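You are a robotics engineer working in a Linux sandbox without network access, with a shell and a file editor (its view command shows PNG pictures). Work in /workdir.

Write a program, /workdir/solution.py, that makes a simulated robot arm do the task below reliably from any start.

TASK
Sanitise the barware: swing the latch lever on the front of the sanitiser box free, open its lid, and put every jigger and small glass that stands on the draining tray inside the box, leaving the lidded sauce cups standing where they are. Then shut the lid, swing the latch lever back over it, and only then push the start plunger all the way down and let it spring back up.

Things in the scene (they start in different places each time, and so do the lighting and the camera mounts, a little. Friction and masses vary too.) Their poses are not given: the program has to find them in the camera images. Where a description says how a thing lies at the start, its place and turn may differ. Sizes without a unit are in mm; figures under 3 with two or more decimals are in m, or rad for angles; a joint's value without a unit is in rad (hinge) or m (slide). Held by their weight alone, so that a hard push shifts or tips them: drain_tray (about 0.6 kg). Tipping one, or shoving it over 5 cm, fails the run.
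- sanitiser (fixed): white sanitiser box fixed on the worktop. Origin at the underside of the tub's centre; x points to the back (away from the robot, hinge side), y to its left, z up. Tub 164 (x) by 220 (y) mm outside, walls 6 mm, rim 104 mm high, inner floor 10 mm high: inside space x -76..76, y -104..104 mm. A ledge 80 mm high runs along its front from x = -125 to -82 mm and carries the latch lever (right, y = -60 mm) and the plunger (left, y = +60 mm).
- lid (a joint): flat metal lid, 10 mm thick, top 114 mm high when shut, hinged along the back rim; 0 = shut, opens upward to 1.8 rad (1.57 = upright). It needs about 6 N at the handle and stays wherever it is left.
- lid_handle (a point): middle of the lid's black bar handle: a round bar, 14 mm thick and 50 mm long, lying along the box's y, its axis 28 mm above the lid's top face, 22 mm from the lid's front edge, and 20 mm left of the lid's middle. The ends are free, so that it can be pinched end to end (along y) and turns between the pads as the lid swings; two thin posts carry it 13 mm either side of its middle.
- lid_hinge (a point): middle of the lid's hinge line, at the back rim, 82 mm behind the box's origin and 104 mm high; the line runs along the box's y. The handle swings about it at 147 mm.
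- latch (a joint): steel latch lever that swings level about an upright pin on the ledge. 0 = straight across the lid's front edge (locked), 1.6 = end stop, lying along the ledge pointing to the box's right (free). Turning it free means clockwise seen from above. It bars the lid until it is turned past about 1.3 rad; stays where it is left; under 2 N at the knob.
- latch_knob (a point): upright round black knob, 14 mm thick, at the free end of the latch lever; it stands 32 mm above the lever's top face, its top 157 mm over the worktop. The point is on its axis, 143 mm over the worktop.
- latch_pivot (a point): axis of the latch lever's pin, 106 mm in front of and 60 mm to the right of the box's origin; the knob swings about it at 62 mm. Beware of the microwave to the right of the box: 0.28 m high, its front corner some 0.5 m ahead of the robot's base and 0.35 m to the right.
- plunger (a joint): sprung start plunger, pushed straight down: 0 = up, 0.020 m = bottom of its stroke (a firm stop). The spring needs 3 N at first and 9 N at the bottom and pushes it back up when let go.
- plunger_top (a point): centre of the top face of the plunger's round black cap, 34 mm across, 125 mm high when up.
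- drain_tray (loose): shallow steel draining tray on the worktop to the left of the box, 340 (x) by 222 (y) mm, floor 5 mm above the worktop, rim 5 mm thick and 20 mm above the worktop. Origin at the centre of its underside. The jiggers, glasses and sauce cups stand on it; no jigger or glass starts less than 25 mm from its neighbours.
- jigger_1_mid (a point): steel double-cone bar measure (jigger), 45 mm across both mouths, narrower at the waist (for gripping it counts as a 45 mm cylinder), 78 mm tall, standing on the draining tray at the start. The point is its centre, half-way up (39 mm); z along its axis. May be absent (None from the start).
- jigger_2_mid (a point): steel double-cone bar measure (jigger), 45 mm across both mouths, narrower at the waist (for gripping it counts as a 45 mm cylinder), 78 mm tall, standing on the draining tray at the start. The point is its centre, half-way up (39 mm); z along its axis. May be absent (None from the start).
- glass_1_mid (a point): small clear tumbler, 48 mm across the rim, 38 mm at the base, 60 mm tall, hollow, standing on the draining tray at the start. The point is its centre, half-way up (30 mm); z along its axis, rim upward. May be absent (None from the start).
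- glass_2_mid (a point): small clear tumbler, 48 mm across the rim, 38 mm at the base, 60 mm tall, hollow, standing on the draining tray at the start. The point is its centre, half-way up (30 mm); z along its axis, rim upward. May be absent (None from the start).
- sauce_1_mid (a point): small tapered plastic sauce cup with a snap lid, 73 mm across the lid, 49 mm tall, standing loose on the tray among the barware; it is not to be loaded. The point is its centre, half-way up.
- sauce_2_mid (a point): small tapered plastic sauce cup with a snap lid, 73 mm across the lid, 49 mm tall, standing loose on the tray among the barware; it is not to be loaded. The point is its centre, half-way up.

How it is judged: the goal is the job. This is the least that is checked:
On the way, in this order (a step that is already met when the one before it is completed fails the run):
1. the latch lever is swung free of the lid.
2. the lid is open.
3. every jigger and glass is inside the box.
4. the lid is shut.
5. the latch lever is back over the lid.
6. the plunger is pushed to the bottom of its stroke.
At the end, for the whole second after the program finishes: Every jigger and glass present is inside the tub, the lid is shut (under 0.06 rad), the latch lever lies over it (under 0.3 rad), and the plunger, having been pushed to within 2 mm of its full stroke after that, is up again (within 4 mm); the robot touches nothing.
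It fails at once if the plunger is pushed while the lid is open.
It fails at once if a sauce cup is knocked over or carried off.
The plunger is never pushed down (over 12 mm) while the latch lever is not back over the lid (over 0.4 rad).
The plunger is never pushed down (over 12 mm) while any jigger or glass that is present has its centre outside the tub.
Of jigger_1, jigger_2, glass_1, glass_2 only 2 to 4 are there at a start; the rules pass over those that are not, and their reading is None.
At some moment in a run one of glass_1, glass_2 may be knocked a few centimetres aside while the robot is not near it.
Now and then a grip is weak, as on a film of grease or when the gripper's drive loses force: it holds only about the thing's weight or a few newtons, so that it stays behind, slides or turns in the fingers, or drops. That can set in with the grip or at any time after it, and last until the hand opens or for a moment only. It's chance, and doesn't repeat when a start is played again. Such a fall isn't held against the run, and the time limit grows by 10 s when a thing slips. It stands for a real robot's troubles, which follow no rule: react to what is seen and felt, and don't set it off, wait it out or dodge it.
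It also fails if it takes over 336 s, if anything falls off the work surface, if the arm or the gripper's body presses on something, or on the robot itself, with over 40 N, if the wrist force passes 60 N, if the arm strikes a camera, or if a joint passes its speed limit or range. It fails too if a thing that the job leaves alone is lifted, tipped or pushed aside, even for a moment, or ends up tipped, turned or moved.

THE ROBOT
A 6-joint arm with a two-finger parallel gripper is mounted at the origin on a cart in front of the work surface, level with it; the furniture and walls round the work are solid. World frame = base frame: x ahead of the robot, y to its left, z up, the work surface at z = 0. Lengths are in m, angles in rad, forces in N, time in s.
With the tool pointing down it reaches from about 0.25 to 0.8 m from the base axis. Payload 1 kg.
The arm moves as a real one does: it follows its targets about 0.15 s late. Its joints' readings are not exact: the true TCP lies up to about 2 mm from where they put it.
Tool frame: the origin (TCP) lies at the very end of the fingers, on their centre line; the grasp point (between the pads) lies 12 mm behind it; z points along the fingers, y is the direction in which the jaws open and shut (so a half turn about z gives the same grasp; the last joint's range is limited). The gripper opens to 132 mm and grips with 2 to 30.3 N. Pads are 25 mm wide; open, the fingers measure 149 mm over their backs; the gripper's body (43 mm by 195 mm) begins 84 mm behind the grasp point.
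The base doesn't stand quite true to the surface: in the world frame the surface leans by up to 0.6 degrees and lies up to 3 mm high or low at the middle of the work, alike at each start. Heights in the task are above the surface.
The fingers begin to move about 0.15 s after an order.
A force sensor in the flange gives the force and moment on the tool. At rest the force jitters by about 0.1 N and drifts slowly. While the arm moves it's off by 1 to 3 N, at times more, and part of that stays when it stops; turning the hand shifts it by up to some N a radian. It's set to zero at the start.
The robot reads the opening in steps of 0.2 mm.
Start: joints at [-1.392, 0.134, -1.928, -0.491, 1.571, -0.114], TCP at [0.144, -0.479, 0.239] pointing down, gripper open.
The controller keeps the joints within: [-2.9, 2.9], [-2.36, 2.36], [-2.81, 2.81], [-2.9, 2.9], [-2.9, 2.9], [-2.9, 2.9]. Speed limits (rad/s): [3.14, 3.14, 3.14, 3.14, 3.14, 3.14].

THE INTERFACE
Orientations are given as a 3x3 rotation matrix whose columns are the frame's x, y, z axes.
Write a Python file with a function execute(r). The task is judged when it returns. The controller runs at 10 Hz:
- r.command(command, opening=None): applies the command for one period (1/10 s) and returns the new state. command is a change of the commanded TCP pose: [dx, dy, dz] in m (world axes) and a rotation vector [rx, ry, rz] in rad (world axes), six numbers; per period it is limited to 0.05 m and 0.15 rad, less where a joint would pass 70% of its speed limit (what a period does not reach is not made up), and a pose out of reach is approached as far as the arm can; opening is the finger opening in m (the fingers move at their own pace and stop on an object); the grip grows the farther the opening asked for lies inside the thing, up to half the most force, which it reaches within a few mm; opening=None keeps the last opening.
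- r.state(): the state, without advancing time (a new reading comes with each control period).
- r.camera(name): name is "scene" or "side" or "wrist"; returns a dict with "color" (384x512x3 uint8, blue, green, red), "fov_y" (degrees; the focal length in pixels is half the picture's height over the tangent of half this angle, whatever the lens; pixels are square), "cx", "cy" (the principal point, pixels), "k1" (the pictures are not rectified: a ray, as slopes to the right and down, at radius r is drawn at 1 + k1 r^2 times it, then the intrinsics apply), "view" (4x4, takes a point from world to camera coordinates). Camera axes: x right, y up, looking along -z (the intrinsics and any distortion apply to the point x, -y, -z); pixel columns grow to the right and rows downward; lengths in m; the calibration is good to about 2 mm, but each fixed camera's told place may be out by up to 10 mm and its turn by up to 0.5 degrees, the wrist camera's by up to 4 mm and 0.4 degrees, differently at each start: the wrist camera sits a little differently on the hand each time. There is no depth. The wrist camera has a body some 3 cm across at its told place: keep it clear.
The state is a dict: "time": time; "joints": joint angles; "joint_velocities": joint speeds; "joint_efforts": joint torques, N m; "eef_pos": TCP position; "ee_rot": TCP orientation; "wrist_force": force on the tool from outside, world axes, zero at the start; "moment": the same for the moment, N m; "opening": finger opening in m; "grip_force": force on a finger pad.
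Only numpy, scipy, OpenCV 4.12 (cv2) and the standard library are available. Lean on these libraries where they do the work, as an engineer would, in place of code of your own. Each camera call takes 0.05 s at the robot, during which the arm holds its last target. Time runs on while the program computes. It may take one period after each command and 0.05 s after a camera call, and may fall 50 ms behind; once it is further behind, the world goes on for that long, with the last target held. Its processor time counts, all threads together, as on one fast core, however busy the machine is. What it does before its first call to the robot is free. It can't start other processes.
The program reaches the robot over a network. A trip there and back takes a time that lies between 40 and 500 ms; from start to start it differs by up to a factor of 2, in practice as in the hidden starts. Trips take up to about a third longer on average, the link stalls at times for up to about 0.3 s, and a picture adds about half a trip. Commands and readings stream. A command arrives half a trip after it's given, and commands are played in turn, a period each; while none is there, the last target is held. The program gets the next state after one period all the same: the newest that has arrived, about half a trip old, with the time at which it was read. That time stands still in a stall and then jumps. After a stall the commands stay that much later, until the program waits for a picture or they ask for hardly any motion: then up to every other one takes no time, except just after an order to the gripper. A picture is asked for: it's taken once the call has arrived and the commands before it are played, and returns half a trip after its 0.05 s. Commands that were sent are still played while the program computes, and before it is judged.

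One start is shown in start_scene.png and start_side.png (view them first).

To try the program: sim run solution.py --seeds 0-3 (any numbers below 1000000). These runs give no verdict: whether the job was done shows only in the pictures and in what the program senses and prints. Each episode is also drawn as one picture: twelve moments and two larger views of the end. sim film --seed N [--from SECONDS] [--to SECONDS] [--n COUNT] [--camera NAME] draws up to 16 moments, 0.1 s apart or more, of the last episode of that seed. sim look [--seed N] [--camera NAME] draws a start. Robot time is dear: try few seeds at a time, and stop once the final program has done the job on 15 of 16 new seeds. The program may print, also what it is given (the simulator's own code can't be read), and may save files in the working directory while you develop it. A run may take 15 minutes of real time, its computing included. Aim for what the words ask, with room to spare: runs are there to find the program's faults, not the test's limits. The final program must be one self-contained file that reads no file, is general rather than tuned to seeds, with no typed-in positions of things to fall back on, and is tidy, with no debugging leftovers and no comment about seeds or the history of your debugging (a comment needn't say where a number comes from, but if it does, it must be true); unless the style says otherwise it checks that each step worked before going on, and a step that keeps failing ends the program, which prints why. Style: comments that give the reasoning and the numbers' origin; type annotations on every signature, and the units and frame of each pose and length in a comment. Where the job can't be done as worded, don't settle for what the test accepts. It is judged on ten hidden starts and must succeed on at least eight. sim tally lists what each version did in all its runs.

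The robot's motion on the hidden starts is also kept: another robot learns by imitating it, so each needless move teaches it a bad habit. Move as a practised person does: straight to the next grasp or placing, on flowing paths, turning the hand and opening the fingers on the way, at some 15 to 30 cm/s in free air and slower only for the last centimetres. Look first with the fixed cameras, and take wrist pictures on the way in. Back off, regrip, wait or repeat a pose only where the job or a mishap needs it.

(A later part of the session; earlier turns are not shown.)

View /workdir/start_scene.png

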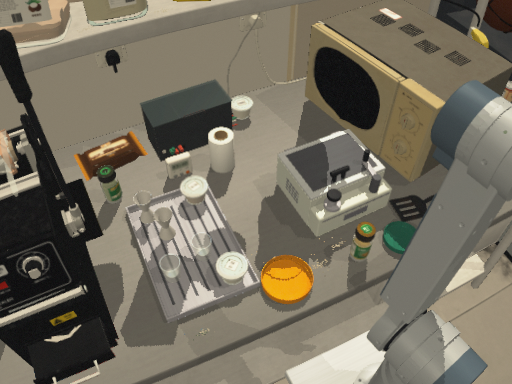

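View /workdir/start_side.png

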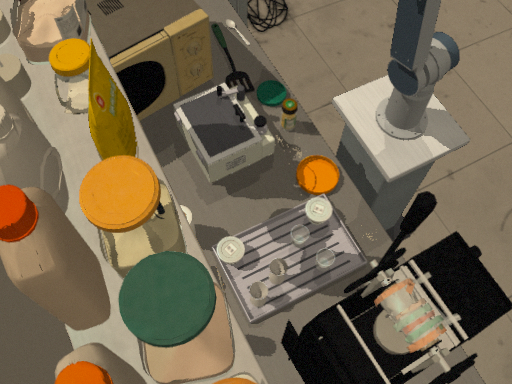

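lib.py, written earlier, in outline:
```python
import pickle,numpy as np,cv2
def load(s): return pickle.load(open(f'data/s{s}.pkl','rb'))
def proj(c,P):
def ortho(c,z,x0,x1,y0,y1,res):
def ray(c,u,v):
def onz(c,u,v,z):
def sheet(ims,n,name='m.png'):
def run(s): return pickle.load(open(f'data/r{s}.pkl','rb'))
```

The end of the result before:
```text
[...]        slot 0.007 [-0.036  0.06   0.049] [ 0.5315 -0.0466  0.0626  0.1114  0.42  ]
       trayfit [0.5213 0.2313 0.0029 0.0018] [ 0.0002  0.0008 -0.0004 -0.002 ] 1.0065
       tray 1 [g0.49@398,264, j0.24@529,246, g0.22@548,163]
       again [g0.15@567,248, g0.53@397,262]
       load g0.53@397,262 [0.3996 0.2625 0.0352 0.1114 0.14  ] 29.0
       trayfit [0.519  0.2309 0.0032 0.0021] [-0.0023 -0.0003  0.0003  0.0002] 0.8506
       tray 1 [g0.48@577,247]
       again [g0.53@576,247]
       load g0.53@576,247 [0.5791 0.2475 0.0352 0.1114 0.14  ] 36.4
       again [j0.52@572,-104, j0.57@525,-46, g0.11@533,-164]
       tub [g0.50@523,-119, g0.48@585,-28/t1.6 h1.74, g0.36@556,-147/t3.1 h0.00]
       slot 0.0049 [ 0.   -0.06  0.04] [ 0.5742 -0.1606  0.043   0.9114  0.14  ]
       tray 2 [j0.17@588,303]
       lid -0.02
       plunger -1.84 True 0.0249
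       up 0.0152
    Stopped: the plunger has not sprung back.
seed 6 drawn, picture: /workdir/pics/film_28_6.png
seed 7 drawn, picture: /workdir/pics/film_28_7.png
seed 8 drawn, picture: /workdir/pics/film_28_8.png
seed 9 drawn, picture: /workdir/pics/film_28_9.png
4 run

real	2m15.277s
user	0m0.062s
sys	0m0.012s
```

```bash
cd /workdir; cat >> lib.py <<'E'
def peaks(s,thr=14):
    log,_=run(s);F=np.array([np.linalg.norm(l[2]['wrist_force']) for l in log]);o=[]
    for i in range(len(F)):
        if F[i]>thr and F[i]==F[max(0,i-8):i+8].max():o.append('%.1fs:%.0fN'%(log[i][2]['time'],F[i]))
    print(s,*o)
def code():
    import types,sys
    m=types.ModuleType('w');sys.modules['w']=m;exec(open('work.py').read()+open('dbg.py').read(),m.__dict__);cv2.setNumThreads(1);return m
class Fake:
    def __init__(s,d):s.d=d
    def camera(s,n):return s.d[n]
    def state(s):return s.d['state']
def job(m,s):
    P=run(s)[1];f=Fake({**{p[0]:p[1] for p in P[:3]},'state':P[2][2]});j=m.Job(f)
    j.travel=lambda *a:0;f.d['wrist']=P[3][1];j.approach_box();j.box.lid=1.5;return j,f,P
E
python3 -c "
from lib import *
for s in(6,7,8,9):peaks(s)
dump(9,51.5,62)
m=code();j,f,P=job(m,9)
p=m.Piece(m.JIGGER,m.to_world(j.box.place,[.034,-.05,.049]));H=j.hand_points(j.grasp_pose(p,j.box.place[3],.42)[None],.057);d=j.distance(H,[]);k=d.argsort()[:5];print(d[k],m.to_local(j.box.place,H[k]))
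sheet([run(s)[1][k][1]['color'] for k in(-1,-5) for s in(6,7,8,9)],4)"
```

View /workdir/m.png

```text
6 6.8s:26N 11.4s:27N 50.8s:29N 52.5s:32N 57.8s:14N 61.6s:50N
7 6.5s:28N 11.1s:24N 47.9s:24N 49.4s:28N 54.4s:18N 58.1s:52N
8 7.2s:29N 11.8s:16N 51.1s:31N 52.5s:26N 57.9s:21N 61.9s:48N
9 6.6s:27N 10.8s:25N 48.8s:24N 50.1s:23N 59.2s:60N
51.55 [ 495. -159.  189.] [ 497.2 -136.8  189.5] [-0.3  2.5  0.5] 0.044 44.1 0.0
51.66 [ 492. -168.  189.] [ 494.8 -147.1  189.7] [0.1 1.6 1.1] 0.044 43.9 0.0
51.76 [ 490. -178.  189.] [ 492.5 -156.5  189.4] [-0.1  1.8  0.7] 0.044 43.9 0.0
51.86 [ 488. -187.  189.] [ 490.2 -166.   188.7] [-0.2  1.7  0.3] 0.044 43.9 0.0
51.96 [ 486. -197.  189.] [ 487.9 -175.4  188.1] [-0.4  1.7  0.1] 0.044 43.9 0.0
52.06 [ 484. -206.  189.] [ 486.2 -183.7  187.9] [-0.8  1.   0. ] 0.044 43.9 0.0
52.17 [ 481. -217.  184.] [ 484.5 -192.3  188.5] [0.5 0.6 0.1] 0.044 43.9 0.0
52.27 [ 479. -226.  170.] [ 483.  -201.6  189.4] [-0.1 -0.2  0.6] 0.044 43.9 0.0
52.36 [ 478. -231.  160.] [ 481.8 -211.   187.4] [0.3 0.1 1.5] 0.044 43.9 0.0
52.46 [ 478. -234.  154.] [ 480.2 -220.9  179.3] [-0.6 -0.5  0.7] 0.044 43.9 0.0
52.54 [ 477. -237.  149.] [ 477.7 -226.7  168.9] [-0.3 -1.5  0. ] 0.044 43.9 0.0
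52.66 [ 476. -239.  144.] [ 477.9 -232.7  159.7] [-1.3 -0.8  1.1] 0.044 43.9 0.0
52.77 [ 476. -241.  140.] [ 478.2 -236.2  154. ] [-0.8 -0.6  0.6] 0.044 43.9 0.0
52.84 [ 476. -241.  140.] [ 477.5 -238.   149.6] [-0.5 -0.1  0.5] 0.006 43.9 0.0
52.96 [ 476. -241.  140.] [ 476.4 -240.4  143.7] [-1.  -0.9  0.1] 0.006 43.9 0.0
53.06 [ 476. -241.  140.] [ 476.  -241.3  141.4] [-0.9 -1.1  0.3] 0.006 41.2 0.0
53.15 [ 476. -241.  140.] [ 476.1 -241.6  141.4] [-0.7 -0.8  0.7] 0.006 23.6 0.0
53.27 [ 476. -241.  140.] [ 476.3 -241.8  141.6] [ 0.9 -2.  -0.9] 0.006 13.5 15.1
53.36 [ 478. -241.  140.] [ 476.3 -241.8  141.6] [ 0.7 -1.9 -1.1] 0.006 13.5 15.1
53.46 [ 481. -240.  140.] [ 476.4 -241.8  141.6] [-0.9 -1.3  0.2] 0.006 13.5 15.1
53.56 [ 487. -238.  140.] [ 477.3 -241.7  141.5] [-1.5  0.7  0.4] 0.006 13.5 15.1
53.66 [ 492. -236.  140.] [ 480.  -241.4  141.4] [-2.   4.   1.9] 0.006 13.5 15.1
53.75 [ 498. -234.  140.] [ 483.9 -240.7  141.3] [-2.   8.   4.2] 0.006 13.5 15.1
53.87 [ 503. -231.  140.] [ 489.9 -238.9  141.3] [-3.1  8.   5.8] 0.006 13.5 15.1
53.97 [ 508. -228.  140.] [ 495.1 -236.9  141.4] [-1.9  7.2  4.8] 0.006 13.5 15.1
54.07 [ 512. -224.  140.] [ 500.2 -234.5  141.4] [-2.7  5.8  5.1] 0.006 13.5 15.1
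54.16 [ 516. -220.  140.] [ 504.8 -231.8  141.6] [-1.4  4.3  3.9] 0.006 13.5 15.1
54.26 [ 520. -215.  140.] [ 509.7 -228.2  141.7] [-0.8  1.1  2.6] 0.006 13.5 15.1
54.36 [ 524. -210.  140.] [ 514.5 -223.9  141.9] [ 2.1 -1.1  0.7] 0.006 13.5 15.1
54.46 [ 527. -205.  140.] [ 519.  -219.2  142.1] [ 4.2 -3.7 -0. ] 0.006 13.5 15.1
54.56 [ 529. -200.  140.] [ 522.8 -214.5  142.2] [ 5.  -2.8 -1. ] 0.006 13.5 15.1
54.66 [ 531. -194.  140.] [ 526.1 -209.4  142.3] [ 6.5 -2.9 -1.4] 0.006 13.5 15.1
54.77 [ 532. -189.  140.] [ 529.2 -203.6  142.3] [ 6.1 -2.4 -2. ] 0.006 13.5 15.1
54.86 [ 533. -183.  140.] [ 531.4 -198.5  142.4] [ 6.8 -1.5 -1.2] 0.006 13.5 15.1
54.96 [ 534. -177.  140.] [ 533.4 -192.7  142.4] [ 8.3 -1.9 -2. ] 0.006 13.5 15.1
55.06 [ 534. -173.  140.] [ 534.8 -186.9  142.3] [5.3 0.1 2.1] 0.006 13.5 15.1
55.16 [ 534. -172.  140.] [ 535.9 -181.5  142. ] [1.8 1.5 8.7] 0.006 13.5 15.2
55.25 [ 534. -172.  140.] [ 536.3 -177.4  141.9] [ 0.5  3.  10.7] 0.044 13.5 15.2
55.37 [ 534. -172.  140.] [ 536.3 -174.2  142. ] [1.  2.8 9.5] 0.044 13.5 15.2
55.46 [ 534. -172.  140.] [ 535.5 -173.2  140.8] [-1.4  2.1 -1.8] 0.044 16.5 0.0
55.57 [ 534. -172.  144.] [ 533.6 -172.2  138.7] [-1.1  2.1  0.5] 0.044 37.0 0.0
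55.66 [ 534. -172.  155.] [ 533.4 -172.   138.6] [-0.8  2.4  0.3] 0.044 43.0 0.0
55.76 [ 534. -171.  173.] [ 533.1 -171.9  141.1] [-0.7  2.9 -0.8] 0.044 43.9 0.0
55.86 [ 526. -160.  187.] [ 532.5 -171.6  148.7] [-1.2  1.7 -0.6] 0.0 43.9 0.0
55.97 [ 516. -144.  187.] [ 530.6 -170.7  162.3] [-1.   2.4  0.2] 0.0 43.9 0.0
56.06 [ 505. -128.  187.] [ 526.3 -167.   175.4] [0.1 1.4 0. ] 0.0 41.2 0.0
56.16 [ 494. -112.  187.] [ 519.4 -155.6  184.8] [-0.4  2.3  0.4] 0.0 21.6 0.0
56.26 [483. -96. 187.] [ 510.6 -140.4  188. ] [-1.   2.2 -0.3] 0.0 3.5 0.0
56.36 [472. -80. 187.] [ 499.7 -124.1  187.9] [-0.7  2.2 -0. ] 0.0 0.5 0.0
56.45 [461. -64. 185.] [ 488.2 -108.5  186.1] [-0.4  1.9 -1.3] 0.0 0.5 0.0
56.57 [456. -55. 167.] [474.9 -89.4 185.2] [-1.3  1.4  0. ] 0.0 0.5 0.0
56.67 [456. -55. 148.] [465.6 -74.1 184.5] [-0.6  2.2  1.1] 0.0 0.5 0.0
56.74 [456. -55. 136.] [461.9 -65.8 180.2] [-0.4  3.1  1.2] 0.0 0.5 0.0
56.87 [456. -55. 129.] [458.6 -59.1 161.3] [-0.2  2.2 -0.4] 0.0 0.5 0.0
56.97 [456. -55. 124.] [455.8 -57.5 144.6] [-0.8  2.  -0.4] 0.0 0.5 0.0
57.05 [456. -55. 118.] [455.3 -57.3 136.2] [-0.9  2.5  0.1] 0.0 0.5 0.0
57.16 [456. -55. 112.] [456.  -57.2 129.2] [-0.7  2.3  0.2] 0.0 0.5 0.0
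57.27 [456. -55. 108.] [456.2 -56.7 122.5] [-2.1  2.2  2.3] 0.0 0.5 1.3
57.36 [456. -55. 107.] [456.3 -56.6 117.1] [-3.1  0.5  5.1] 0.0 0.5 2.2
57.47 [456. -55. 106.] [456.3 -56.6 111.9] [-3.1  0.4  5.9] 0.0 0.5 3.0
57.56 [456. -55. 106.] [456.4 -56.6 109.7] [-3.8  0.7  6.3] 0.0 0.5 3.3
57.58 [456. -55. 105.] [456.4 -56.6 109.4] [-4.2  0.7  6.3] 0.0 0.5 3.3
57.58 [456. -55. 104.] [456.4 -56.6 109.4] [-4.2  0.7  6.3] 0.0 0.5 3.3
57.86 [456. -55. 104.] [456.4 -56.6 107.7] [-4.6  0.8  7.1] 0.0 0.5 3.6
57.96 [456. -55. 103.] [456.4 -56.6 107.6] [-5.1  0.8  7.4] 0.0 0.5 3.6
58.06 [456. -55. 102.] [456.4 -56.6 107.1] [-5.   0.5  7. ] 0.0 0.5 3.6
58.17 [456. -55. 102.] [456.4 -56.6 106.4] [-5.   0.7  7.7] 0.0 0.5 3.7
58.26 [456. -55. 101.] [456.4 -56.6 105.8] [-5.6  0.9  7.7] 0.0 0.5 3.8
58.36 [456. -55. 100.] [456.4 -56.6 105.1] [-5.3  1.3  8.2] 0.0 0.5 3.9
58.47 [456. -55.  99.] [456.4 -56.6 104.4] [-5.4  1.1  8.1] 0.0 0.5 4.1
58.56 [456. -55.  99.] [456.5 -56.6 103.8] [-5.5  1.4  8.5] 0.0 0.5 4.1
58.66 [456. -55.  98.] [456.5 -56.6 103.1] [-5.8  1.3  8.8] 0.0 0.5 4.3
58.77 [456. -55.  97.] [456.6 -56.6 102.9] [-14.3   3.   21.3] 0.0 0.5 10.5
58.85 [456. -55. 101.] [456.7 -56.6 102.8] [-19.    3.7  27.8] 0.0 0.5 13.9
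58.96 [456. -55. 109.] [456.8 -56.6 102.8] [-25.7   4.9  36.9] 0.0 0.5 18.5
59.06 [456. -55. 123.] [456.9 -56.7 102.7] [-31.7   5.9  45.7] 0.0 0.5 22.7
59.16 [456. -55. 142.] [457.  -56.7 102.7] [-33.8   6.3  48.9] 0.0 0.5 24.4
59.26 [456. -55. 161.] [456.6 -56.6 102.8] [-14.1   2.3  27.4] 0.0 0.5 13.9
59.36 [456. -55. 175.] [456.2 -56.5 106.6] [ 4.7 -2.3  5.9] 0.0 0.5 3.6
59.46 [456. -55. 184.] [455.3 -56.1 116.8] [3.2 0.7 3. ] 0.0 0.5 2.0
59.56 [456. -55. 187.] [452.8 -55.4 131. ] [-1.3  2.  -1.9] 0.0 0.5 0.0
   tray 2 [g0.56@575,256, g0.44@396,270, j0.41@411,191, j0.31@486,197]
   box [ 0.5658 -0.1032  0.0028  0.1114] [ 0.0001 -0.0118  0.    ] 0.9848 0.184
[0.0146 0.017  0.017  0.017  0.017 ] [[ 0.0579 -0.0712  0.2377]
 [ 0.0388 -0.087   0.1003]
 [ 0.0265 -0.087   0.0948]
 [ 0.0298 -0.087   0.0542]
 [ 0.0422 -0.087   0.0597]]
```

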